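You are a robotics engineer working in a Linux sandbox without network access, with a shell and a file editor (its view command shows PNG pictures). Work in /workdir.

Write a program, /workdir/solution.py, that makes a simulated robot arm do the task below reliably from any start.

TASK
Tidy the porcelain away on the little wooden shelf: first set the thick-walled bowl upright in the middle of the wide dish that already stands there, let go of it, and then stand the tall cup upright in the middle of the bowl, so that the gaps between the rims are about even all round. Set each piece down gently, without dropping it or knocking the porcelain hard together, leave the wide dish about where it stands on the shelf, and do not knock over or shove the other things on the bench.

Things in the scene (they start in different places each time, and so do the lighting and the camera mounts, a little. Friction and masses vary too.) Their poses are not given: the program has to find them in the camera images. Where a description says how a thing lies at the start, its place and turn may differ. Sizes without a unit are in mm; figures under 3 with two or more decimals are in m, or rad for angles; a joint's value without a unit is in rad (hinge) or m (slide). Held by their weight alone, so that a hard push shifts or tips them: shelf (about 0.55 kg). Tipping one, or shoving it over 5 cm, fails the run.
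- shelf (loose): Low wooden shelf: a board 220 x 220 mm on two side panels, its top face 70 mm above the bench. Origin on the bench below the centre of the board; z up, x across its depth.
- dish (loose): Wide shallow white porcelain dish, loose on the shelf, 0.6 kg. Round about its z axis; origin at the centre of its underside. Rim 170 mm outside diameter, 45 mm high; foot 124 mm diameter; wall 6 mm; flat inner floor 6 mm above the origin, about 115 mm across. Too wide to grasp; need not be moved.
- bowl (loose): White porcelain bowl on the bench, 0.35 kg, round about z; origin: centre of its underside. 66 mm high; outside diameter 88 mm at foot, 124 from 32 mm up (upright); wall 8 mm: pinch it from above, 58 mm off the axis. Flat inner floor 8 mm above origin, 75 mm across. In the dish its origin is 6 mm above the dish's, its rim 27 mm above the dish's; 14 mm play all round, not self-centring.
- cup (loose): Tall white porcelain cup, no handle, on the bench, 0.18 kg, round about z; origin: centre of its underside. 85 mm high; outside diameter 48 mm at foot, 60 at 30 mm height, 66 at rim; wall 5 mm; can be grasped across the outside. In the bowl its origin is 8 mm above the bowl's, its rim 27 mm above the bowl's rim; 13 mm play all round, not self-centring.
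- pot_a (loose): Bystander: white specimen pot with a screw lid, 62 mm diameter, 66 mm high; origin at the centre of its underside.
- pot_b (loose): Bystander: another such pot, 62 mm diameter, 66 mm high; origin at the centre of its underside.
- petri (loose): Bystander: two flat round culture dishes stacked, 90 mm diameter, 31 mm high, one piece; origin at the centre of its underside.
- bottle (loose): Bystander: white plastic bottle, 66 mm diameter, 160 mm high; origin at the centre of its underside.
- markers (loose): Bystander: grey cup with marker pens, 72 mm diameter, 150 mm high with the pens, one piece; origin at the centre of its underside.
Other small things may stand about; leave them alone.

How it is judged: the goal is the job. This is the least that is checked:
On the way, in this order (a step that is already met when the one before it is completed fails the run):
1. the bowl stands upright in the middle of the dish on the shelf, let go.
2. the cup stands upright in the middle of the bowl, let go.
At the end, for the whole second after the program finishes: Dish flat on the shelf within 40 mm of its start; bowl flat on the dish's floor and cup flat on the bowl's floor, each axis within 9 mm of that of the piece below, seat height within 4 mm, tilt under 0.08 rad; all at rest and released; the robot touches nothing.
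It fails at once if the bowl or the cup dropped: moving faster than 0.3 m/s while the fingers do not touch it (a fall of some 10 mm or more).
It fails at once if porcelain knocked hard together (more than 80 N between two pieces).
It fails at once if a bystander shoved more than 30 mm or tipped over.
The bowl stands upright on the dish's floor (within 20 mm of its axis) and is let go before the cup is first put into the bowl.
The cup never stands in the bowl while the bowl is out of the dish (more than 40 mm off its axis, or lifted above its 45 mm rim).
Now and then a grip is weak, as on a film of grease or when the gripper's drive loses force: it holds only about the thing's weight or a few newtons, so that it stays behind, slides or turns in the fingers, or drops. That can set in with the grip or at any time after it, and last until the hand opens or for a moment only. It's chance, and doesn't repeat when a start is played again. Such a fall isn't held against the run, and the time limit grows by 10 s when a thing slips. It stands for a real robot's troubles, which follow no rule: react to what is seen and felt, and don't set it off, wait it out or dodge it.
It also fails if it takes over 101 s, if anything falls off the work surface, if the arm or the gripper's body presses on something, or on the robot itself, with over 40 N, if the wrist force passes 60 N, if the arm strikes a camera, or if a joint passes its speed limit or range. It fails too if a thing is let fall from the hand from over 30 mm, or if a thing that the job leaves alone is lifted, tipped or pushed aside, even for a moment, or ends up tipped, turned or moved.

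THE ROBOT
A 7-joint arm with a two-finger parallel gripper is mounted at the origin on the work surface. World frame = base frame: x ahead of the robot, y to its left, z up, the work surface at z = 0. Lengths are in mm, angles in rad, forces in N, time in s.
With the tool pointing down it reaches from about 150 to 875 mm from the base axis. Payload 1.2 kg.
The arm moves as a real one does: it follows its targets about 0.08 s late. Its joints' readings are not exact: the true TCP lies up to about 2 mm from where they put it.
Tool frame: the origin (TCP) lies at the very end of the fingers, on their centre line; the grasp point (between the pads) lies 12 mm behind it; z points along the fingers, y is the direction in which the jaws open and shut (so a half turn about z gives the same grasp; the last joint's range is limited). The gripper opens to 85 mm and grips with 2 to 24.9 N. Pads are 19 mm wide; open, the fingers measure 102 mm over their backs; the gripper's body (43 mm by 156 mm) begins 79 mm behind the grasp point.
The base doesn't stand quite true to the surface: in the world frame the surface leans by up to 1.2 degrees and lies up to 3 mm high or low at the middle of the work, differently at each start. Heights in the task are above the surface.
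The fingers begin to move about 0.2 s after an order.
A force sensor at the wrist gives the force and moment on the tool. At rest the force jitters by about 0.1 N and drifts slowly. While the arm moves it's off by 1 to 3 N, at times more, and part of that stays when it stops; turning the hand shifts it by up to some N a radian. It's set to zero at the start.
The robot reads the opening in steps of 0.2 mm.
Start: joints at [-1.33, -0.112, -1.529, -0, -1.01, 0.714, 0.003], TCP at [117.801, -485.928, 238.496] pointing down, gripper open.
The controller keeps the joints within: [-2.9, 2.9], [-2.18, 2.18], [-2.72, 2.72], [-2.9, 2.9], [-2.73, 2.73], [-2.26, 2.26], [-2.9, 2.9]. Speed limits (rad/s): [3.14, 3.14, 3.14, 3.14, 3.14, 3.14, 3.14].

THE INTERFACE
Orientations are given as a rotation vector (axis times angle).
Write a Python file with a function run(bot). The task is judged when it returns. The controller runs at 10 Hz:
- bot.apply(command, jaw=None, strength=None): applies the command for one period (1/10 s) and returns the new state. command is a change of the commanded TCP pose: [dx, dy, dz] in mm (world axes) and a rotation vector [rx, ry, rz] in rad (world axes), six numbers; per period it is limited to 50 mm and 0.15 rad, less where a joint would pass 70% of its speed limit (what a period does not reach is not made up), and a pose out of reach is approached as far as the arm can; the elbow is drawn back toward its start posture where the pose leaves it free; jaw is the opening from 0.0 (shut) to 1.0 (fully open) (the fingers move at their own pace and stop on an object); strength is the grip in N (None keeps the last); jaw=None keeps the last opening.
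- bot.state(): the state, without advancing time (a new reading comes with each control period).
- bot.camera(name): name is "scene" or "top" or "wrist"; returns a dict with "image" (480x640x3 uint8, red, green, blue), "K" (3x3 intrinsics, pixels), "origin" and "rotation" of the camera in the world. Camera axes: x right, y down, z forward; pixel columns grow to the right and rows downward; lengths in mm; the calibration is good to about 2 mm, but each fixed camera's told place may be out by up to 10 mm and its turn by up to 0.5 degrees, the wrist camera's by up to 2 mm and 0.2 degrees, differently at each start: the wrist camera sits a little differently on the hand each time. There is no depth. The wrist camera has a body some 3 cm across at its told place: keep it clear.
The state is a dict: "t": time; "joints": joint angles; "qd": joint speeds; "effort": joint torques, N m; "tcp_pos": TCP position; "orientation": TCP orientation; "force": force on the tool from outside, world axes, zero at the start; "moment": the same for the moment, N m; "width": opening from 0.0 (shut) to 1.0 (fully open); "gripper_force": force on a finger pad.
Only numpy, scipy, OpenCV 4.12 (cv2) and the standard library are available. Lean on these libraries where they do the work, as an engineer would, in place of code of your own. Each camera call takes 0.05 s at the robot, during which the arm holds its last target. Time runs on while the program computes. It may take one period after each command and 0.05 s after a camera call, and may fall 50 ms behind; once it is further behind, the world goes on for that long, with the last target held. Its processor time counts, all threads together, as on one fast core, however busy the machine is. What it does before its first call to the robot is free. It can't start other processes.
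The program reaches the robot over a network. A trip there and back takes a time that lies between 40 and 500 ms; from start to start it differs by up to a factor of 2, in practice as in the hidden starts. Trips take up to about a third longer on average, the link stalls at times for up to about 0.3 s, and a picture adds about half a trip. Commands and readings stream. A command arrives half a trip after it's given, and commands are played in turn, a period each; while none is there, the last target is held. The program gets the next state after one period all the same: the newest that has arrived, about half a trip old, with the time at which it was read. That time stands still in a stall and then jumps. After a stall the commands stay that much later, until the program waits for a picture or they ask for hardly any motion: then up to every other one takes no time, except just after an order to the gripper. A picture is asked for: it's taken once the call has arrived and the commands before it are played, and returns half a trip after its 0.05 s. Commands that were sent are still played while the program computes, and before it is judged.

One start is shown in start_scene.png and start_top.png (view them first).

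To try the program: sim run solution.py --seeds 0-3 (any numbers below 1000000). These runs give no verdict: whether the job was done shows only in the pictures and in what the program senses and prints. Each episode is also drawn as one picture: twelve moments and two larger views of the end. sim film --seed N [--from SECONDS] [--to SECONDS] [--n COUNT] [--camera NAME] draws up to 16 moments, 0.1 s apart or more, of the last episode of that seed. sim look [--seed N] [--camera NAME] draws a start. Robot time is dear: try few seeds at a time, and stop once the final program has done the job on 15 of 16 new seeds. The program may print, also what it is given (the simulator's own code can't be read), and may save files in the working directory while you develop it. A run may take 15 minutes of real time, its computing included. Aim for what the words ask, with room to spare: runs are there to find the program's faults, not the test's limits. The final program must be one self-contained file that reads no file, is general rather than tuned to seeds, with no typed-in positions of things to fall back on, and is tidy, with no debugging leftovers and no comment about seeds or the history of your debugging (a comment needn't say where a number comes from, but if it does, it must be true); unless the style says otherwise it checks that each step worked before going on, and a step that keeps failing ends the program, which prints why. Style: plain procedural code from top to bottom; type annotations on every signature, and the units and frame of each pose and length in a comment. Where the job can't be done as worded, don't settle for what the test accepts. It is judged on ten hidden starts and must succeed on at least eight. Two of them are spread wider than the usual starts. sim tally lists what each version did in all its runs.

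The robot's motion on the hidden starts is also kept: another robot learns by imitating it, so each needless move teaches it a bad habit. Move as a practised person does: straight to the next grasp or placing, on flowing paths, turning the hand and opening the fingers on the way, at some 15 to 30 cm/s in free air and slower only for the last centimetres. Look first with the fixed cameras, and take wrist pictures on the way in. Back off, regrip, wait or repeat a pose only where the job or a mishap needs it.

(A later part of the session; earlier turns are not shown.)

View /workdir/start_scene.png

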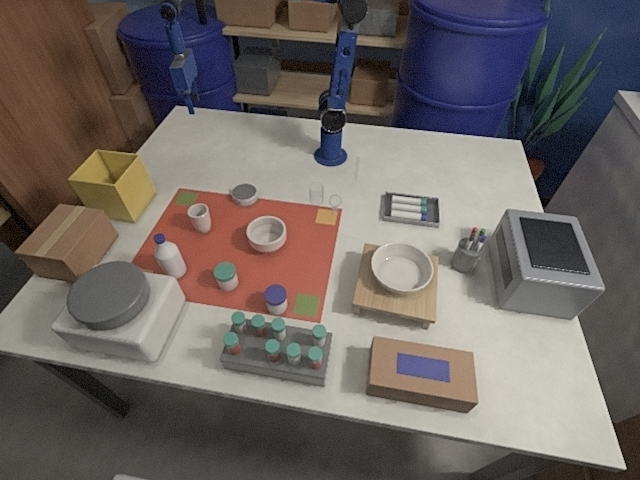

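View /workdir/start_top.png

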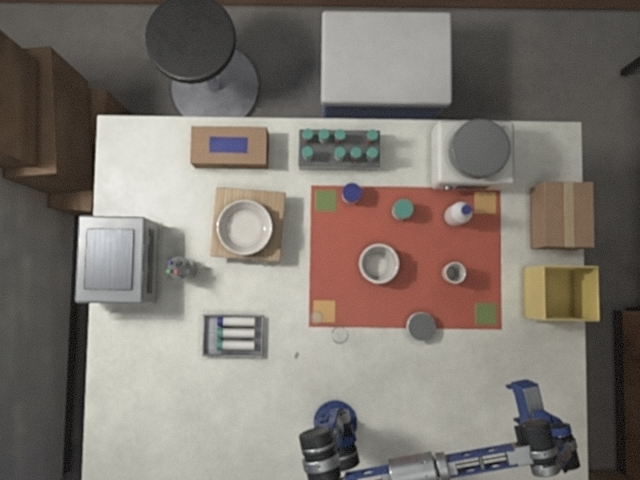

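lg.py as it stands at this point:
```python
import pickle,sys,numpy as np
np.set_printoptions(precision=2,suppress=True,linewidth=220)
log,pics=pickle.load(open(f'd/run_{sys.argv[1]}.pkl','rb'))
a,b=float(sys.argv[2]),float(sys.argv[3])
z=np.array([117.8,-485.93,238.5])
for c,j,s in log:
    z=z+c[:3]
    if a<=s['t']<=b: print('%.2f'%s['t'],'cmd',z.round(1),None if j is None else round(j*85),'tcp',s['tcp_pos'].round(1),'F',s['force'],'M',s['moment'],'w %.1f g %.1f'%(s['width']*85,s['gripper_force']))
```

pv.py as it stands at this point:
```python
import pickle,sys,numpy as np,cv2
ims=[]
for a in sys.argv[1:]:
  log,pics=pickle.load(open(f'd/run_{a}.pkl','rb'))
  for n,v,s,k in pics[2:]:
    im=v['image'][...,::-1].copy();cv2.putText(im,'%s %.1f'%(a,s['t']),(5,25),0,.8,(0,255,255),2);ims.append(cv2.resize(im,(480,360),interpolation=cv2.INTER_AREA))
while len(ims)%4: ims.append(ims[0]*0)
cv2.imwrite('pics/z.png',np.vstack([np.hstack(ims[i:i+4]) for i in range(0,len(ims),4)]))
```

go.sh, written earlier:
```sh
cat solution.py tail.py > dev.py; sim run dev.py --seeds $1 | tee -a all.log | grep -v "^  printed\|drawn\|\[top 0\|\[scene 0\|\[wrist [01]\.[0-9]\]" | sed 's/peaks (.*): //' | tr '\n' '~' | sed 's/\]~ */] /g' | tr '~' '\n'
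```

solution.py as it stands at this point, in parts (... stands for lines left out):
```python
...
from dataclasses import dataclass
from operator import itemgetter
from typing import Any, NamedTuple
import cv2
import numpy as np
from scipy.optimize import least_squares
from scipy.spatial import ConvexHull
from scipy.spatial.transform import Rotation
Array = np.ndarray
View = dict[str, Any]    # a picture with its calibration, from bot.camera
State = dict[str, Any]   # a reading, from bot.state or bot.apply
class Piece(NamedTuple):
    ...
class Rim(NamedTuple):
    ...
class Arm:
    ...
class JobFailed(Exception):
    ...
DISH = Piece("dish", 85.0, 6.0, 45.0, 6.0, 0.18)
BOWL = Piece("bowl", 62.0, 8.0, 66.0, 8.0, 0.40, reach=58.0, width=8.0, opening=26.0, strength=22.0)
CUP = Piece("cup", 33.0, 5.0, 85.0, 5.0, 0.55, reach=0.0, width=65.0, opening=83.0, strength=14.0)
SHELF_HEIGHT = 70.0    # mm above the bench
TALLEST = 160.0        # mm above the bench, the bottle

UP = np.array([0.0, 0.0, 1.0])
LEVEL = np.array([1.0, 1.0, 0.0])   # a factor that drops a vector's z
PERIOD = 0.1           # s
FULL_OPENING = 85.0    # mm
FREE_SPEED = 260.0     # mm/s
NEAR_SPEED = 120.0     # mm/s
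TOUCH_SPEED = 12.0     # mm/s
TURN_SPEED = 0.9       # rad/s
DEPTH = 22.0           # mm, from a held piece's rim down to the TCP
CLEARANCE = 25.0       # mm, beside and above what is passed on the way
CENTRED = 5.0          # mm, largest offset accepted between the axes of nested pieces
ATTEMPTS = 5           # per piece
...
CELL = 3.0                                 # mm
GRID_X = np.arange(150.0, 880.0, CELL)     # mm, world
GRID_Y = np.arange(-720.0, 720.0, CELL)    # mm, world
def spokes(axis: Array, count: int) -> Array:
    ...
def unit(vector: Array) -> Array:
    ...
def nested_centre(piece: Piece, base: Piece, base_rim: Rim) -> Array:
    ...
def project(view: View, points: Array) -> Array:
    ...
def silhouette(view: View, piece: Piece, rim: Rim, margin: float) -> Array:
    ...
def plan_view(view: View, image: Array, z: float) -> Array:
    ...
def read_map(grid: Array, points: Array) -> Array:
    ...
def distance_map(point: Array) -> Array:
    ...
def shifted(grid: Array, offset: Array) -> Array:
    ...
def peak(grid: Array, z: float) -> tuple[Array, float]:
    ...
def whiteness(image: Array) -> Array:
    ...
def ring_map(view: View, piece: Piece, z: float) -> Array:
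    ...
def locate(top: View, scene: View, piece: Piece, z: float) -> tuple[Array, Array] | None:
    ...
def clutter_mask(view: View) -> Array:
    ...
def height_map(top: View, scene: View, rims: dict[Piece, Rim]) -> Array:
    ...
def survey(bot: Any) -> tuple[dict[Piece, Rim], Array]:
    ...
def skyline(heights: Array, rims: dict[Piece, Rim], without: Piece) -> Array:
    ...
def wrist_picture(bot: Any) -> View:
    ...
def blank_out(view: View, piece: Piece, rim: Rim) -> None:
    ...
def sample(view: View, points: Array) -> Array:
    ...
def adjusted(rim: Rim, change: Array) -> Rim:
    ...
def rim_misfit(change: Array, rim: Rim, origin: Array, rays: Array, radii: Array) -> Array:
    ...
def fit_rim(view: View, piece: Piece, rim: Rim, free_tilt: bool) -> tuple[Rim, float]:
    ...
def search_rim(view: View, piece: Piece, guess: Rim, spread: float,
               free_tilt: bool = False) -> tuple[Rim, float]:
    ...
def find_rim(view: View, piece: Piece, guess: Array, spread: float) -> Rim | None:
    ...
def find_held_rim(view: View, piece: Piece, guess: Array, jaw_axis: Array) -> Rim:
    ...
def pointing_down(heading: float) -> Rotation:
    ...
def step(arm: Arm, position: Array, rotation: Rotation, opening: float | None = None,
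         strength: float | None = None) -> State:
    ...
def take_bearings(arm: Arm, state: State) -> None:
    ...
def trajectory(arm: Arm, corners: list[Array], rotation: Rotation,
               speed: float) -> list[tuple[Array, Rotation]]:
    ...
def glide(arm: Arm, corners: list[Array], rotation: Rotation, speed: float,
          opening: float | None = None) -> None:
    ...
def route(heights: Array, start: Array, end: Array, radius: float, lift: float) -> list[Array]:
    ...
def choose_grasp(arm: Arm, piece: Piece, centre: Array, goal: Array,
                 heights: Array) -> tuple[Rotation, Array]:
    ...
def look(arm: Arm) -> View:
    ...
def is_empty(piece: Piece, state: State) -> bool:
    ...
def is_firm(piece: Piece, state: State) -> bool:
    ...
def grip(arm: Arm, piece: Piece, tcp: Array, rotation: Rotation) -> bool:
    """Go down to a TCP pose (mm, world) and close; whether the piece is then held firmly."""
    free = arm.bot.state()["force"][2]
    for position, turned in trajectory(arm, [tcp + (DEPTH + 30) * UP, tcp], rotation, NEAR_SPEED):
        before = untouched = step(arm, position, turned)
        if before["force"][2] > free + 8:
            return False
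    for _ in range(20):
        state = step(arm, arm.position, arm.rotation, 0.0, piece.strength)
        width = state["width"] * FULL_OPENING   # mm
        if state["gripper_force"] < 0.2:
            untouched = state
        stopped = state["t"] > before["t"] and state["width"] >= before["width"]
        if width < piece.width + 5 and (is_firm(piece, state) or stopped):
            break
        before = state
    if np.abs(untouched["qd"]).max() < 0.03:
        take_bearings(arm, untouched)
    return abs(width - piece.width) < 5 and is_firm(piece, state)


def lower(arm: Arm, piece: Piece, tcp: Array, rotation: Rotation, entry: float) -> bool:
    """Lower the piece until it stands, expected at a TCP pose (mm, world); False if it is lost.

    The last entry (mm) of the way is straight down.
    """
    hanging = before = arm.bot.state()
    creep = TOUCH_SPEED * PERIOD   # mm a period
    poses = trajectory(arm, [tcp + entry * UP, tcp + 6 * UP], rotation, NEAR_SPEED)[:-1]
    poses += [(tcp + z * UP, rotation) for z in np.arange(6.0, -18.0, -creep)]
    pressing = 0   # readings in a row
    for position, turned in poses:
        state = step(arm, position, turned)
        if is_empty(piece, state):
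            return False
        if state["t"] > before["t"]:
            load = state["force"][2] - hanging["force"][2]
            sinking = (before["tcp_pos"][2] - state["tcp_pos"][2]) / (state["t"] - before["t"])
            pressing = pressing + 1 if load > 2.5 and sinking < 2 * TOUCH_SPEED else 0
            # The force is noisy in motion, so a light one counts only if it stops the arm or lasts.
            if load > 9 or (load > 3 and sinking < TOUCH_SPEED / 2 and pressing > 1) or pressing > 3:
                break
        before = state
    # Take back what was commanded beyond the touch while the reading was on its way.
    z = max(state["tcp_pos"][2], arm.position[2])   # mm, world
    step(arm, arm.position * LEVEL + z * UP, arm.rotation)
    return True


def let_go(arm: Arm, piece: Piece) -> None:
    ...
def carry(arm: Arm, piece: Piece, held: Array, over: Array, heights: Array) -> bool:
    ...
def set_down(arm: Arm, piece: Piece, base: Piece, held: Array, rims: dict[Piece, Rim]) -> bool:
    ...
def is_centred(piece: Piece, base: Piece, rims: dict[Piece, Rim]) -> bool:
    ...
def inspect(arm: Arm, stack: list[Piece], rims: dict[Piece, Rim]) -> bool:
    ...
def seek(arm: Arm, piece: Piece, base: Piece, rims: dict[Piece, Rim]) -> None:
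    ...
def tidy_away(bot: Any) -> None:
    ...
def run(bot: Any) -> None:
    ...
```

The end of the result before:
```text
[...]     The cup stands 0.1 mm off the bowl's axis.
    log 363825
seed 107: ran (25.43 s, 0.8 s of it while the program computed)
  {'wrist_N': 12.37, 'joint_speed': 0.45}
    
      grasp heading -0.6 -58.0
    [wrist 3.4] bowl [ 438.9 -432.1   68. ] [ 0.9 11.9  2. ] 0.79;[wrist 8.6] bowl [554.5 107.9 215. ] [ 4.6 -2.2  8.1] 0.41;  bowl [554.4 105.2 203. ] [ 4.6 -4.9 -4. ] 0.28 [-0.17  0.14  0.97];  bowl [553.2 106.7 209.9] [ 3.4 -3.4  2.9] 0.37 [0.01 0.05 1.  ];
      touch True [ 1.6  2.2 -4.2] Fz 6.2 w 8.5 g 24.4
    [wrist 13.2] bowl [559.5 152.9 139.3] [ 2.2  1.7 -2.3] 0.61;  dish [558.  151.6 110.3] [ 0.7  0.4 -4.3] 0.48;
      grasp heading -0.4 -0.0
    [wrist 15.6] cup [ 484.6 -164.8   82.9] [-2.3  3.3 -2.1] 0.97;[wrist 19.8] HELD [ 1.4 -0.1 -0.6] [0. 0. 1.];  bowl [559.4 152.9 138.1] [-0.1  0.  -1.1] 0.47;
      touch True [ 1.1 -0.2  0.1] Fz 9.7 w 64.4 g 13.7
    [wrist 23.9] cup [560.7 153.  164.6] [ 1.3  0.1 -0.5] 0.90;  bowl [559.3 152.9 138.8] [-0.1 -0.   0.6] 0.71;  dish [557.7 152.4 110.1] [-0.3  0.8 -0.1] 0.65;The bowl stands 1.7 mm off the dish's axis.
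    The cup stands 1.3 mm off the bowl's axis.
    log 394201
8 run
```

```bash
cd /workdir; python3 - <<'E'
import pickle,glob,numpy as np
np.set_printoptions(precision=3,suppress=True,linewidth=200)
for r in (390282,427780,394201,363825):
    log,pics=pickle.load(open(f'd/run_{r}.pkl','rb'));print(r)
    for i in range(2,len(log)-2):
        c,j,s=log[i]
        d2=log[i+1][2]['joints'][6]-2*s['joints'][6]+log[i-1][2]['joints'][6]
        if abs(d2)>.022 or (abs(s['qd'][6])>.3 and np.abs(c).max()<3) or (s['gripper_force']>1 and log[i-2][2]['gripper_force']<1):
            print('  %.2f'%s['t'],c[:3].round(1),j,'q7 %.3f'%s['joints'][6],'qd',s['qd'][4:],'w %.1f g %.1f'%(s['width']*85,s['gripper_force']),s['moment'])
E
python3 lg.py 390282 5 6.6
```

```text
390282
  5.78 [0. 0. 0.] 0.0 q7 0.161 qd [-0.111  0.015  0.063] w 9.2 g 20.8 [-0.012  0.295 -0.404]
  5.89 [0.  0.  1.3] None q7 0.146 qd [-0.059 -0.    -0.242] w 7.9 g 22.0 [ 0.121 -0.148  0.021]
  8.39 [-0.2  1.3 -0.7] None q7 0.745 qd [ 0.002  0.001 -0.001] w 7.9 g 22.0 [ 0.18  -0.048  0.013]
  14.30 [ -1.8 -25.7  -1.7] 0.9764705882352941 q7 0.118 qd [ 0.035 -0.008 -0.503] w 83.0 g 0.0 [ 0.017 -0.001 -0.008]
  17.29 [0. 0. 0.] 0.0 q7 -0.288 qd [-0.001 -0.003 -0.003] w 65.7 g 14.0 [-0.031  0.022  0.003]
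  17.38 [0.  0.  1.3] None q7 -0.288 qd [-0.001 -0.001 -0.002] w 65.7 g 14.0 [-0.017  0.027 -0.006]
427780
  5.14 [0. 0. 0.] 0.0 q7 -0.119 qd [ 0.    -0.059  0.372] w 9.4 g 22.3 [-0.047  0.059  0.009]
  5.24 [ 0.  -0.   1.4] None q7 -0.118 qd [-0.001  0.006 -0.022] w 9.4 g 22.3 [-0.111  0.089 -0.009]
  6.92 [ 0.6 25.2 -1.7] None q7 0.071 qd [-0.086 -0.112  0.413] w 9.4 g 22.3 [ 0.18  -0.085 -0.003]
  16.14 [-0.1  0.1 -1.5] None q7 0.160 qd [-0.  0.  0.] w 83.0 g 0.0 [ 0.017 -0.003  0.009]
  17.75 [0. 0. 0.] 0.0 q7 0.164 qd [ 0.003  0.001 -0.008] w 66.1 g 14.0 [0.037 0.011 0.012]
  17.85 [0.  0.  1.4] None q7 0.164 qd [-0.    -0.002  0.   ] w 66.1 g 14.0 [ 0.079 -0.006  0.001]
394201
  5.16 [0. 0. 0.] 0.0 q7 -0.075 qd [-0.007 -0.023 -0.516] w 8.5 g 23.5 [ 0.083  0.335 -0.009]
  5.27 [0.  0.  1.3] None q7 -0.085 qd [0.052 0.133 0.02 ] w 8.3 g 25.0 [-0.014  0.017  0.095]
  8.87 [ 0.1  1.4 -0.6] None q7 0.863 qd [ 0.001 -0.     0.   ] w 8.3 g 24.4 [ 0.191 -0.075  0.041]
  14.32 [ -6.6 -24.6  -2.6] 0.9764705882352941 q7 0.677 qd [-0.073 -0.119 -0.572] w 82.8 g 0.0 [0.018 0.004 0.021]
  14.38 [ -6.6 -24.6  -2.6] 0.9764705882352941 q7 0.639 qd [-0.065 -0.111 -0.587] w 83.0 g 0.0 [-0.008  0.022  0.045]
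  15.30 [-0.4 -1.3 -0.1] 0.9764705882352941 q7 0.109 qd [ 0.014 -0.011 -0.358] w 83.0 g 0.0 [-0.042  0.03   0.014]
  15.82 [-0.1  0.1 -1.4] None q7 0.070 qd [ 0.002 -0.001 -0.   ] w 83.0 g 0.0 [0.015 0.01  0.036]
  17.42 [0. 0. 0.] 0.0 q7 0.075 qd [0.005 0.007 0.007] w 66.1 g 14.0 [ 0.037 -0.008  0.028]
  17.50 [0.  0.  1.4] None q7 0.075 qd [0.003 0.004 0.001] w 66.1 g 14.0 [ 0.096 -0.032  0.026]
363825
  3.44 [17.3  9.  -4. ] 0.3058823529411765 q7 -0.286 qd [ 0.14   0.018 -0.275] w 26.1 g 0.0 [-0.014 -0.012  0.005]
  3.76 [11.2  5.8 -2.6] 0.3058823529411765 q7 -0.363 qd [-0.047  0.09  -0.025] w 26.1 g 0.0 [ 0.052 -0.038 -0.008]
  3.89 [ 5.1  2.7 -1.2] 0.3058823529411765 q7 -0.365 qd [ 0.118  0.02  -0.055] w 26.1 g 0.0 [0.076 0.126 0.005]
  3.98 [ 1.2  0.6 -0.3] 0.3058823529411765 q7 -0.392 qd [ 0.202  0.046 -0.313] w 26.1 g 0.0 [-0.095 -0.013 -0.004]
  4.78 [ 0.1  0.3 -1.5] None q7 -0.485 qd [0.002 0.001 0.   ] w 26.1 g 0.0 [ 0.004 -0.021 -0.012]
  6.48 [0. 0. 0.] 0.0 q7 -0.466 qd [-0.     0.257 -0.381] w 8.3 g 24.6 [ 0.083 -0.121 -0.071]
  6.58 [0.  0.  1.4] None q7 -0.467 qd [-0.004 -0.017 -0.064] w 8.3 g 24.5 [ 0.103 -0.024 -0.062]
  8.85 [-1.7 24.9 -3.1] None q7 -0.027 qd [ 0.003 -0.042  0.361] w 8.3 g 24.2 [ 0.194 -0.043 -0.011]
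  8.98 [-1.7 24.9 -3.1] None q7 0.035 qd [ 0.031 -0.031  0.548] w 8.3 g 24.3 [ 0.172  0.009 -0.009]
  10.15 [-0.1  1.5 -0.7] None q7 0.311 qd [ 0.001  0.002 -0.001] w 8.3 g 24.3 [ 0.189 -0.023 -0.004]
  15.53 [ -4.7 -24.2  -2.2] 0.9764705882352941 q7 0.237 qd [-0.097 -0.14  -0.384] w 82.3 g 0.0 [-0.009 -0.019  0.003]
  16.36 [ -4.7 -24.2  -2.2] 0.9764705882352941 q7 -0.125 qd [-0.029 -0.049 -0.492] w 83.0 g 0.0 [-0.004 -0.001 -0.008]
  16.42 [ -4.7 -24.2  -2.2] 0.9764705882352941 q7 -0.153 qd [-0.012 -0.055 -0.491] w 83.0 g 0.0 [-0.003 -0.028 -0.016]
  16.95 [-0.3 -1.3 -0.1] 0.9764705882352941 q7 -0.405 qd [ 0.028 -0.007 -0.381] w 83.0 g 0.0 [ 0.    -0.009 -0.001]
  17.55 [-0.1  0.  -1.5] None q7 -0.453 qd [ 0.     0.001 -0.002] w 83.0 g 0.0 [-0.006 -0.007 -0.016]
  19.32 [0. 0. 0.] 0.0 q7 -0.452 qd [-0.001  0.001 -0.   ] w 66.1 g 13.9 [ 0.026 -0.007  0.012]
  19.43 [ 0.  -0.   1.4] None q7 -0.452 qd [-0.002  0.001 -0.002] w 66.1 g 13.9 [-0.003  0.014  0.011]
  20.13 [ 5.3 22.8 10.1] None q7 -0.417 qd [-0.162  0.209  0.236] w 66.1 g 14.0 [-0.08   0.038 -0.001]
  22.36 [-0.  -0.  -1.5] None q7 0.293 qd [ 0.002  0.001 -0.   ] w 66.1 g 14.0 [-0.005 -0.023 -0.008]
5.09 cmd [536.4 -81.1  39.7] None tcp [536.4 -81.2  64.5] F [-0.81  0.82 -0.35] M [-0.    0.01  0.01] w 26.1 g 0.0
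5.18 cmd [536.4 -81.1  38.1] None tcp [536.2 -81.1  53.9] F [0.57 0.14 0.64] M [ 0.01 -0.01  0.  ] w 26.1 g 0.0
5.29 cmd [536.4 -81.1  38.1] 0 tcp [536.1 -81.   43.8] F [ 0.08  0.82 -0.99] M [0.02 0.   0.  ] w 26.1 g 0.0
5.39 cmd [536.4 -81.1  38.1] 0 tcp [535.8 -81.   39. ] F [ 0.15  0.72 -0.01] M [0.01 0.03 0.01] w 26.1 g 0.0
5.47 cmd [536.4 -81.1  38.1] 0 tcp [536.3 -81.   38. ] F [0.07 0.41 0.03] M [ 0.01 -0.    0.  ] w 26.1 g 0.0
5.59 cmd [536.4 -81.1  38.1] 0 tcp [536.5 -81.1  38. ] F [-0.23 -0.24  0.14] M [0.   0.01 0.01] w 26.1 g 0.0
5.69 cmd [536.4 -81.1  38.1] 0 tcp [536.4 -81.1  38. ] F [0.09 0.16 0.45] M [-0.01  0.01  0.  ] w 18.8 g 0.0
5.78 cmd [536.4 -81.1  38.1] 0 tcp [536.  -81.2  38. ] F [-0.78  0.36  1.02] M [-0.01  0.29 -0.4 ] w 9.2 g 20.8
5.89 cmd [536.4 -81.1  39.4] None tcp [538.5 -82.   38.1] F [ 0.76 -0.29  0.46] M [ 0.12 -0.15  0.02] w 7.9 g 22.0
5.97 cmd [536.4 -80.8  45. ] None tcp [537.9 -81.6  38. ] F [ 0.27 -0.57 -0.23] M [0.03 0.03 0.03] w 7.9 g 22.0
6.08 cmd [536.3 -78.8  56.3] None tcp [537.9 -81.5  38. ] F [-0.07 -0.45 -0.64] M [0.03 0.   0.  ] w 7.9 g 22.0
6.19 cmd [536.3 -72.4  71.6] None tcp [536.8 -81.1  38. ] F [ 0.93 -0.49 -2.06] M [ 0.13 -0.2   0.03] w 7.9 g 22.0
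6.28 cmd [536.2 -59.9  87.5] None tcp [530.6 -79.7  39.9] F [-1.34  0.35 -5.23] M [ 0.24 -0.04  0.01] w 7.9 g 22.0
6.38 cmd [536.  -41.7 101.1] None tcp [530.9 -78.5  52.8] F [-0.75  0.92 -5.06] M [ 0.21 -0.05  0.  ] w 7.9 g 22.0
6.49 cmd [535.8 -20.1 112.7] None tcp [535.7 -75.6  73.1] F [ 0.75 -3.76 -3.55] M [-0.2  -0.07  0.01] w 7.9 g 22.0
6.59 cmd [535.6   2.4 123.7] None tcp [535.7 -57.8  90.2] F [ 0.67  0.18 -2.37] M [ 0.26 -0.03 -0.  ] w 7.9 g 22.0
```

```bash
cd /workdir; python3 - <<'E'
s=open('solution.py').read()
i=s.index('        before = untouched = step(arm, position, turned)');j=s.index('def lower(')
s=s[:i]+'''        untouched = step(arm, position, turned)
        if untouched["force"][2] > free + 8:
            return False
    # Meet the wall softly and then tighten: a full bite would jerk the last joint round.
    for strength in np.interp(np.arange(17), [4, 8], [SOFT_GRIP, piece.strength]):
        state = step(arm, arm.position, arm.rotation, 0.0, strength)
        if state["gripper_force"] < 0.2 and not is_empty(piece, state):
            untouched = state
        if strength == piece.strength and is_firm(piece, state):
            break
    if np.abs(untouched["qd"]).max() < 0.03:
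        take_bearings(arm, untouched)
    return abs(state["width"] * FULL_OPENING - piece.width) < 5 and is_firm(piece, state)


'''+s[j:]
s=s.replace('FREE_SPEED = 260.0 ','SOFT_GRIP = 6.0        # N\nFREE_SPEED = 260.0 ',1)
s=s.replace('    fits = []\n','    fits = [fit_rim(view, piece, guess, free_tilt)]\n')
open('solution.py','w').write(s)
E
sh go.sh 100-102 | cut -c1-260; python3 lg.py 390282 5 7 | cut -c1-150
```

```text
seed 100: ran (26.31 s, 0.67 s of it while the program computed)
  {'wrist_N': 11.55, 'joint_speed': 0.26}
    
      grasp heading -0.5 -58.0
    [wrist 3.4] bowl [ 494.  -428.8   66.5] [ 8.  15.2  0.5] 0.82;[wrist 9.5] HELD [ 2.3 -0.2 -3. ] [0. 0. 1.];  dish [510.1 256.5 111.2] [-1.8  1.3 -3.8] 0.30;
      touch True [1.5 1.6 0. ] Fz 4.3 w 9.4 g 21.9
    [wrist 13.5] bowl [511.3 258.5 142.4] [1.1 2.  4.2] 0.65;  dish [510.6 256.  112.4] [ 0.4 -0.5  1.2] 0.51;
      grasp heading -0.4 -0.0
    [wrist 16.2] cup [ 546.7 -133.1   82.3] [-1.3  1.7 -2.7] 0.95;[wrist 20.8] HELD [-0.1  0.9 -0.3] [0. 0. 1.];  bowl [510.9 257.6 139.5] [-0.4 -0.9 -2.9] 0.52;
      touch True [ 0.5  0.2 -0.6] Fz 9.4 w 66.1 g 13.8
    [wrist 24.8] cup [511.3 257.6 166.1] [ 0.4 -0.  -0.4] 0.89;  bowl [510.8 257.8 140.6] [-0.1  0.2  1.1] 0.72;  dish [510.  256.3 112. ] [-0.5  0.3 -0.4] 0.67;The bowl stands 1.7 mm off the dish's axis.
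    The cup stands 0.6 mm off the bowl's axis.
    log 427780
seed 101: ran (25.88 s, 0.67 s of it while the program computed)
  {'wrist_N': 8.76, 'joint_speed': 0.21}
    
      grasp heading -0.6 -58.0
    [wrist 3.1] bowl [ 409.4 -444.8   64.8] [-1.6 -0.8 -1.2] 0.72;[wrist 9.2] HELD [-2.6  2.4 -2.4] [0. 0. 1.];  dish [536.9 196.2 108.7] [-1.5  2.  -6.3] 0.30;
      touch True [ 0.5  0.5 -0.2] Fz 3.6 w 9.2 g 22.7
    [wrist 13.2] bowl [537.1 196.6 137.7] [0.3 0.4 2. ] 0.68;  dish [537.6 195.3 109.6] [ 0.7 -0.9  0.9] 0.48;
      grasp heading -0.8 -0.0
    [wrist 15.6] cup [ 657.5 -159.1   83.8] [-0.9  3.7 -1.2] 0.95;[wrist 20.5] HELD [ 1.  -0.1  1.3] [0. 0. 1.];  bowl [536.8 196.8 137.7] [-0.4  0.2  0. ] 0.46;
      touch True [-0.2  0.2 -0.5] Fz 6.2 w 65.7 g 13.9
    [wrist 24.4] cup [535.9 197.  163. ] [-0.9  0.1 -1.7] 0.91;  bowl [536.7 197.2 138.4] [-0.1  0.4  0.7] 0.68;  dish [537.6 196.4 108.9] [ 0.   1.1 -0.7] 0.61;The bowl stands 1.2 mm off the dish's axis.
    The cup stands 0.8 mm off the bowl's axis.
    log 358270
seed 102: ran (26.54 s, 0.67 s of it while the program computed)
  {'wrist_N': 11.59, 'joint_speed': 0.43}
    
      grasp heading -0.3 -58.0
    [wrist 4.0] bowl [ 518.6 -135.7   60. ] [-9.4 -9.7 -6. ] 0.83;[wrist 8.5] HELD [ 6.2 -0.1 -1.3] [0. 0. 1.];  dish [516.  239.  110.9] [ 0.4 -0.3 -4.1] 0.31;
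      touch True [0.4 0.2 1. ] Fz 5.3 w 7.9 g 22.0
    [wrist 12.5] bowl [516.1 238.8 139.5] [ 0.1 -0.2  1.6] 0.72;  dish [516.6 238.9 110.3] [ 0.6 -0.1 -0.6] 0.45;
      grasp heading -0.3 -0.0
    [wrist 15.8] cup [ 481.4 -323.5   74.5] [ -1.2  -1.8 -10.5] 0.98;[wrist 21.3] HELD [ 2.1  0.3 -2. ] [0. 0. 1.];  bowl [515.3 238.7 138.9] [-0.8 -0.1 -0.6] 0.51;
      touch True [0.6 0.1 2. ] Fz 9.8 w 64.2 g 14.0
    [wrist 25.0] cup [512.7 235.3 164.7] [-2.6 -3.4 -1.2] 0.95;  bowl [515.4 238.7 139.3] [0.1 0.  0.4] 0.83;  dish [516.1 239.2 110.4] [-0.5  0.3  0.1] 0.64;The bowl stands 0.9 mm off the dish's axis.
    The cup stands 4.3 mm off the bowl's axis.
    log 390282
3 run
5.09 cmd [536.4 -81.1  39.7] None tcp [536.4 -81.2  64.4] F [-0.81  0.82 -0.34] M [-0.   -0.01  0.  ] w 26.1 g 0.0
5.21 cmd [536.4 -81.1  38.1] None tcp [536.2 -81.1  51.3] F [ 0.43 -1.19  0.09] M [0.01 0.01 0.01] w 26.1 g 0.0
5.31 cmd [536.4 -81.1  38.1] 0 tcp [536.  -81.   42.7] F [ 0.5   0.89 -0.38] M [ 0.01  0.01 -0.01] w 26.1 g 0.0
5.41 cmd [536.4 -81.1  38.1] 0 tcp [535.9 -81.   38.6] F [0.55 0.95 0.29] M [0.02 0.   0.01] w 26.1 g 0.0
5.51 cmd [536.4 -81.1  38.1] 0 tcp [536.5 -81.1  38. ] F [ 0.15  0.31 -0.16] M [ 0.01  0.01 -0.  ] w 26.1 g 0.0
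5.61 cmd [536.4 -81.1  38.1] 0 tcp [536.5 -81.1  38. ] F [-0.17 -0.12  0.13] M [0. 0. 0.] w 25.8 g 0.0
5.71 cmd [536.4 -81.1  38.1] 0 tcp [536.5 -81.1  38. ] F [0.2  0.2  0.36] M [ 0.02  0.01 -0.  ] w 16.9 g 0.0
5.79 cmd [536.4 -81.1  38.1] 0 tcp [536. -81.  38.] F [-0.96  1.92  1.43] M [ 0.19  0.13 -0.08] w 9.6 g 5.4
5.91 cmd [536.4 -81.1  38.1] 0 tcp [536.6 -81.   38. ] F [ 0.   -0.69  0.31] M [ 0.11 -0.03  0.05] w 8.1 g 10.0
5.99 cmd [536.4 -81.1  38.1] 0 tcp [537.  -81.1  38. ] F [ 0.04  0.13 -0.  ] M [ 0.15 -0.01  0.  ] w 8.1 g 10.0
6.10 cmd [536.4 -81.1  38.1] 0 tcp [537. -81.  38.] F [-0.   -0.33 -0.73] M [ 0.13 -0.02  0.  ] w 7.9 g 14.0
6.20 cmd [536.4 -81.1  39.4] None tcp [537.  -80.9  38. ] F [-0.07  0.03 -0.64] M [ 0.12 -0.03 -0.  ] w 7.9 g 18.0
6.29 cmd [536.4 -80.8  45. ] None tcp [537. -81.  38.] F [-0.17  0.2  -0.66] M [ 0.14 -0.02  0.01] w 7.9 g 22.0
6.40 cmd [536.4 -78.8  56.2] None tcp [537. -81.  38.] F [-0.01  0.23 -0.74] M [ 0.14 -0.02 -0.  ] w 7.9 g 22.0
6.51 cmd [536.4 -72.4  71.6] None tcp [536.1 -80.8  38.1] F [ 1.53 -0.73 -3.43] M [ 0.2  -0.19 -0.  ] w 7.9 g 22.0
6.61 cmd [536.2 -59.9  87.4] None tcp [529.3 -79.6  43. ] F [-0.28 -0.11 -3.43] M [ 0.2   0.09 -0.02] w 7.9 g 22.0
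6.71 cmd [536.1 -41.7 101.1] None tcp [532.5 -78.8  57.3] F [-0.05  0.1  -1.28] M [ 0.17 -0.03 -0.01] w 7.9 g 22.0
6.81 cmd [535.8 -20.1 112.7] None tcp [536.  -73.5  76.3] F [ 0.36  0.54 -1.86] M [ 0.05 -0.07 -0.01] w 7.9 g 22.0
6.89 cmd [535.6   2.4 123.6] None tcp [535.9 -57.6  90.3] F [-0.34 -0.07  0.18] M [ 0.29 -0.03 -0.02] w 7.9 g 22.0
```

```bash
cd /workdir; python3 lg.py 390282 17 25 | cut -c1-150; python3 pv.py 390282
```

View /workdir/pics/z.png

```text
17.03 cmd [ 481.3 -323.5   52.6] None tcp [ 481.  -323.5   62.3] F [-0.28  0.13 -2.48] M [-0.02 -0.01  0.01] w 83.0 g 0.0
17.13 cmd [ 481.3 -323.5   52.6] 0 tcp [ 480.8 -323.4   55.2] F [ 0.33 -0.5  -0.48] M [ 0.02  0.01 -0.  ] w 83.0 g 0.0
17.21 cmd [ 481.3 -323.5   52.6] 0 tcp [ 480.8 -323.4   53. ] F [-0.12  0.21 -0.36] M [ 0.02  0.02 -0.  ] w 83.0 g 0.0
17.32 cmd [ 481.3 -323.5   52.6] 0 tcp [ 481.3 -323.7   52.6] F [0.07 0.18 0.3 ] M [ 0.01 -0.01  0.  ] w 83.0 g 0.0
17.43 cmd [ 481.3 -323.5   52.6] 0 tcp [ 481.3 -323.7   52.5] F [-0.02  0.27 -0.06] M [-0.    0.01  0.  ] w 81.5 g 0.0
17.52 cmd [ 481.3 -323.5   52.6] 0 tcp [ 481.3 -323.7   52.5] F [-0.01  0.3  -0.04] M [-0.   -0.01  0.  ] w 70.9 g 0.0
17.62 cmd [ 481.3 -323.5   52.6] 0 tcp [ 481.3 -323.8   52.6] F [0.21 0.02 0.27] M [-0.01  0.01 -0.  ] w 66.1 g 6.0
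17.73 cmd [ 481.3 -323.5   52.6] 0 tcp [ 481.3 -323.8   52.6] F [-0.   -0.07  0.15] M [-0.02  0.02 -0.01] w 65.9 g 8.0
17.83 cmd [ 481.3 -323.5   52.6] 0 tcp [ 481.2 -323.6   52.4] F [ 0.13  0.79 -0.45] M [ 0.09 -0.02 -0.01] w 63.7 g 10.0
17.93 cmd [ 481.3 -323.5   52.6] 0 tcp [ 481.2 -323.7   52.4] F [ 0.1  -0.12 -0.53] M [0.03 0.   0.01] w 63.7 g 11.7
18.03 cmd [ 481.3 -323.5   53.9] None tcp [ 481.2 -323.7   52.4] F [-0.22 -0.17 -0.9 ] M [ 0.01 -0.   -0.01] w 63.7 g 11.7
18.12 cmd [ 481.3 -323.2   59.4] None tcp [ 481.1 -323.7   52.4] F [-0.29 -0.13 -0.85] M [0.02 0.   0.  ] w 63.7 g 11.7
18.23 cmd [ 481.5 -321.1   70.3] None tcp [ 481.1 -323.7   52.4] F [-0.08 -0.15 -0.22] M [-0.   -0.02  0.  ] w 63.7 g 11.7
18.33 cmd [ 481.9 -314.2   84.5] None tcp [ 479.3 -322.4   53.1] F [-0.76 -0.33 -1.47] M [ 0.   -0.01 -0.  ] w 63.7 g 11.7
18.43 cmd [ 482.7 -300.8   98.2] None tcp [ 476.3 -319.7   60.7] F [ 0.45  0.99 -2.76] M [ 0.06  0.04 -0.  ] w 63.7 g 11.7
18.53 cmd [ 483.9 -281.4  108.6] None tcp [ 478.9 -319.    77.4] F [ 0.55 -2.12 -1.27] M [-0.03 -0.03 -0.01] w 63.7 g 11.7
18.62 cmd [ 485.3 -258.4  116.4] None tcp [ 479.8 -310.    92.4] F [-0.65 -1.88 -0.51] M [-0.05  0.03  0.  ] w 63.7 g 11.7
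18.71 cmd [ 486.8 -234.3  123.3] None tcp [ 483.5 -293.1  104.8] F [-0.17  1.15 -1.07] M [ 0.09 -0.03 -0.  ] w 63.7 g 11.7
18.81 cmd [ 488.3 -210.2  130.3] None tcp [ 488.1 -271.8  116.4] F [0.47 1.32 0.66] M [ 0.   -0.03  0.  ] w 63.7 g 11.7
18.93 cmd [ 489.8 -186.2  137.2] None tcp [ 489.3 -242.8  125.1] F [ 0.28  0.68 -2.24] M [ 0.01 -0.   -0.01] w 63.7 g 11.7
19.03 cmd [ 491.3 -162.1  144.2] None tcp [ 490.7 -214.3  132.5] F [-0.7   0.43 -2.02] M [0.   0.01 0.  ] w 63.7 g 11.7
19.12 cmd [ 492.8 -138.   151.1] None tcp [ 492.5 -191.2  139. ] F [ 1.65  0.12 -1.25] M [-0.03  0.01  0.  ] w 63.7 g 11.7
19.23 cmd [ 494.3 -114.   158.1] None tcp [ 493.7 -167.   145.9] F [ 0.65 -1.06 -2.17] M [ 0.   -0.01 -0.01] w 63.7 g 11.7
19.33 cmd [495.8 -89.9 165. ] None tcp [ 495.1 -140.8  153.5] F [ 0.2  -1.03 -3.11] M [ 0.01  0.01 -0.  ] w 63.7 g 11.7
19.43 cmd [497.3 -65.8 172. ] None tcp [ 496.3 -116.6  160.5] F [ 0.12 -0.56 -0.78] M [ 0.    0.01 -0.02] w 63.7 g 11.7
19.53 cmd [498.7 -41.8 178.9] None tcp [496.9 -92.3 166.1] F [ 1.4   1.04 -1.06] M [ 0.01 -0.02 -0.01] w 63.7 g 11.7
19.63 cmd [500.2 -17.7 185.9] None tcp [496.3 -68.  170.9] F [ 0.79  2.48 -1.35] M [ 0.02  0.01 -0.  ] w 63.7 g 11.7
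19.73 cmd [501.7   6.4 192.8] None tcp [497.2 -43.9 177.4] F [ 0.12  0.98 -1.39] M [ 0.01  0.   -0.01] w 63.7 g 11.7
19.83 cmd [503.2  30.4 199.8] None tcp [498.8 -20.  184.4] F [ 1.58 -0.58 -1.  ] M [ 0. -0. -0.] w 63.7 g 11.7
19.93 cmd [504.7  54.5 206.7] None tcp [500.1   2.  190.8] F [ 0.97  0.5  -1.94] M [-0.01 -0.02  0.  ] w 63.7 g 11.7
20.03 cmd [506.2  78.6 213.6] None tcp [501.5  28.  199.9] F [-0.41 -0.81 -1.65] M [ 0.01  0.   -0.01] w 63.7 g 11.7
20.12 cmd [507.7 102.8 219.8] None tcp [502.6  50.  206.8] F [ 0.02 -1.12 -0.24] M [ 0.    0.01 -0.01] w 63.7 g 11.7
20.22 cmd [509.2 127.2 225.1] None tcp [503.5  72.  213.3] F [ 2.08 -1.13 -0.94] M [ 0.01 -0.    0.01] w 63.7 g 11.7
20.27 cmd [510.7 151.8 229. ] None tcp [504.   84.  216.6] F [-0.07  0.11 -1.35] M [ 0.02 -0.02  0.  ] w 63.7 g 11.7
20.43 cmd [512.2 176.6 231.9] None tcp [505.7 124.1 226.3] F [-0.74  0.6  -0.64] M [0.11 0.03 0.  ] w 63.7 g 11.7
20.52 cmd [513.7 200.2 234.1] None tcp [507.9 131.8 228.1] F [ 0.13 -1.32 -1.8 ] M [-0.06 -0.02 -0.01] w 63.7 g 11.7
20.63 cmd [514.9 219.5 235.8] None tcp [509.1 144.2 229.9] F [-0.06 -1.84 -0.87] M [-0.11 -0.03 -0.02] w 64.2 g 14.0
20.73 cmd [515.7 231.9 236.9] None tcp [511.8 173.9 233.1] F [ 0.11  1.7  -2.83] M [ 0.14 -0.04 -0.01] w 64.2 g 14.0
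20.82 cmd [516.  237.6 237.4] None tcp [511.4 197.4 235.1] F [-1.44 -0.32 -1.61] M [ 0.03 -0.01 -0.  ] w 64.2 g 14.0
20.93 cmd [516.1 239.  237.5] None tcp [513.1 217.6 236.8] F [-0.27 -0.42 -1.62] M [ 0.11 -0.01 -0.01] w 64.2 g 14.0
21.46 cmd [515.9 238.9 236.1] None tcp [515.8 239.1 237.6] F [-0.01  0.48 -1.5 ] M [ 0.02 -0.   -0.02] w 64.2 g 14.0
21.55 cmd [515.1 238.8 230.8] None tcp [515.9 239.2 237.6] F [ 0.01  0.51 -1.45] M [ 0.01 -0.02  0.  ] w 64.2 g 14.0
21.67 cmd [514.  238.7 221.6] None tcp [516.2 239.3 237.6] F [ 0.08  0.5  -1.23] M [-0.01  0.01 -0.01] w 64.2 g 14.0
21.77 cmd [513.3 238.6 210.9] None tcp [517.3 239.8 233.3] F [ 0.18  0.15 -2.16] M [ 0.04 -0.05 -0.  ] w 64.2 g 14.0
21.86 cmd [513.2 238.6 200.2] None tcp [515.8 239.1 223.8] F [-0.78 -0.13 -1.98] M [-0.01  0.    0.01] w 64.2 g 14.0
21.96 cmd [513.2 238.6 189.5] None tcp [513.3 238.  212.1] F [ 0.6   1.12 -0.76] M [0.01 0.   0.  ] w 64.2 g 14.0
22.07 cmd [513.2 238.6 178.7] None tcp [513.  237.8 201. ] F [ 0.66  0.71 -2.14] M [0.02 0.   0.01] w 64.2 g 14.0
22.17 cmd [513.2 238.6 168. ] None tcp [513.9 238.3 192.8] F [-0.08 -0.25 -1.62] M [0.01 0.   0.01] w 64.2 g 14.0
22.26 cmd [513.2 238.6 158.7] None tcp [514.5 238.5 184.1] F [ 0.15  0.21 -1.61] M [ 0.02 -0.01  0.01] w 64.2 g 14.0
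22.35 cmd [513.2 238.6 153.4] None tcp [513.8 238.2 174.1] F [ 0.12 -0.38 -2.25] M [ 0.01  0.   -0.01] w 64.2 g 14.0
22.47 cmd [513.2 238.6 151.9] None tcp [513.4 238.2 162. ] F [-0.92 -0.38 -1.23] M [ 0.01 -0.02 -0.  ] w 64.2 g 14.0
22.56 cmd [513.2 238.6 150.7] None tcp [513.3 238.3 155.4] F [ 0.51  0.77 -1.86] M [ 0.02  0.   -0.  ] w 64.2 g 14.0
22.67 cmd [513.2 238.6 149.5] None tcp [513.1 238.4 152.3] F [-0.43  0.7  -2.1 ] M [-0.    0.01  0.  ] w 64.2 g 14.0
22.75 cmd [513.2 238.6 148.3] None tcp [513.5 238.6 151.5] F [ 0.02  0.52 -1.4 ] M [ 0.03 -0.    0.  ] w 64.2 g 14.0
22.84 cmd [513.2 238.6 147.1] None tcp [513.5 238.7 150.5] F [-0.31  0.15 -1.73] M [ 0.02  0.   -0.01] w 64.2 g 14.0
22.97 cmd [513.2 238.6 145.9] None tcp [513.4 238.6 148.8] F [ 0.18  0.45 -1.58] M [-0.   -0.01 -0.01] w 64.2 g 14.0
23.07 cmd [513.2 238.6 144.7] None tcp [513.3 238.6 148.2] F [-0.18  0.09  0.61] M [ 0.01 -0.01 -0.01] w 64.2 g 14.0
23.14 cmd [513.2 238.6 143.5] None tcp [513.3 238.6 148.1] F [-0.08 -0.06  2.56] M [ 0.04  0.01 -0.02] w 64.2 g 14.0
23.26 cmd [513.2 238.6 142.3] None tcp [513.5 238.5 148. ] F [-0.99 -0.66  6.98] M [-0.11  0.22  0.  ] w 64.2 g 14.0
23.37 cmd [513.2 238.6 148. ] None tcp [513.7 238.4 147.9] F [-1.62 -0.94  9.83] M [-0.1   0.37  0.02] w 64.2 g 14.0
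23.45 cmd [513.2 238.6 148. ] 83 tcp [513.8 238.4 147.9] F [-2.13 -1.51 11.61] M [-0.13  0.45  0.01] w 64.2 g 14.0
23.56 cmd [513.2 238.6 148. ] 83 tcp [513.7 238.5 148. ] F [-1.15 -0.8   7.48] M [-0.02  0.25  0.02] w 64.2 g 14.0
23.67 cmd [513.2 238.6 148. ] 83 tcp [513.5 238.6 148. ] F [-0.49 -0.61  6.53] M [-0.04  0.06 -0.  ] w 64.2 g 14.0
23.75 cmd [513.2 238.6 148. ] 83 tcp [513.5 238.5 147.7] F [-0.17 -0.18 -0.21] M [-0.06 -0.02  0.02] w 65.0 g 0.2
23.86 cmd [513.2 238.6 148. ] 83 tcp [512.7 238.4 147. ] F [ 0.02 -0.04  0.23] M [-0. -0. -0.] w 76.2 g 0.0
23.97 cmd [513.2 238.6 149.6] None tcp [513.7 238.9 146.9] F [-0.12 -0.12  0.05] M [ 0.01 -0.02 -0.  ] w 82.3 g 0.0
24.07 cmd [513.2 238.6 155.1] None tcp [512.8 238.5 146.9] F [ 0.37  0.19 -0.41] M [ 0.02 -0.01 -0.  ] w 83.0 g 0.0
24.16 cmd [513.2 238.6 164.8] None tcp [512.5 238.4 146.9] F [ 0.04  0.28 -0.28] M [ 0.  0. -0.] w 83.0 g 0.0
24.27 cmd [513.2 238.6 175.9] None tcp [511.7 238.  150. ] F [ 0.06  0.36 -0.22] M [ 0.02 -0.    0.01] w 83.0 g 0.0
24.35 cmd [513.2 238.6 187.1] None tcp [511.9 238.1 156.7] F [ 0.41  1.03 -1.  ] M [ 0.   -0.01 -0.  ] w 83.0 g 0.0
24.46 cmd [513.2 238.6 198.3] None tcp [513.1 238.6 169.9] F [1.94 2.08 0.33] M [ 0.   -0.01  0.  ] w 83.0 g 0.0
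24.57 cmd [513.2 238.6 207.9] None tcp [513.4 238.8 183.4] F [-0.51 -0.49  0.38] M [ 0.   -0.01 -0.01] w 83.0 g 0.0
24.67 cmd [513.2 238.6 213.5] None tcp [513.4 238.8 195.2] F [-0.99  1.14 -0.48] M [ 0.01 -0.01 -0.  ] w 83.0 g 0.0
24.77 cmd [513.2 238.6 215. ] None tcp [513.4 238.8 205.6] F [0.81 0.65 0.36] M [0.   0.01 0.01] w 83.0 g 0.0
```

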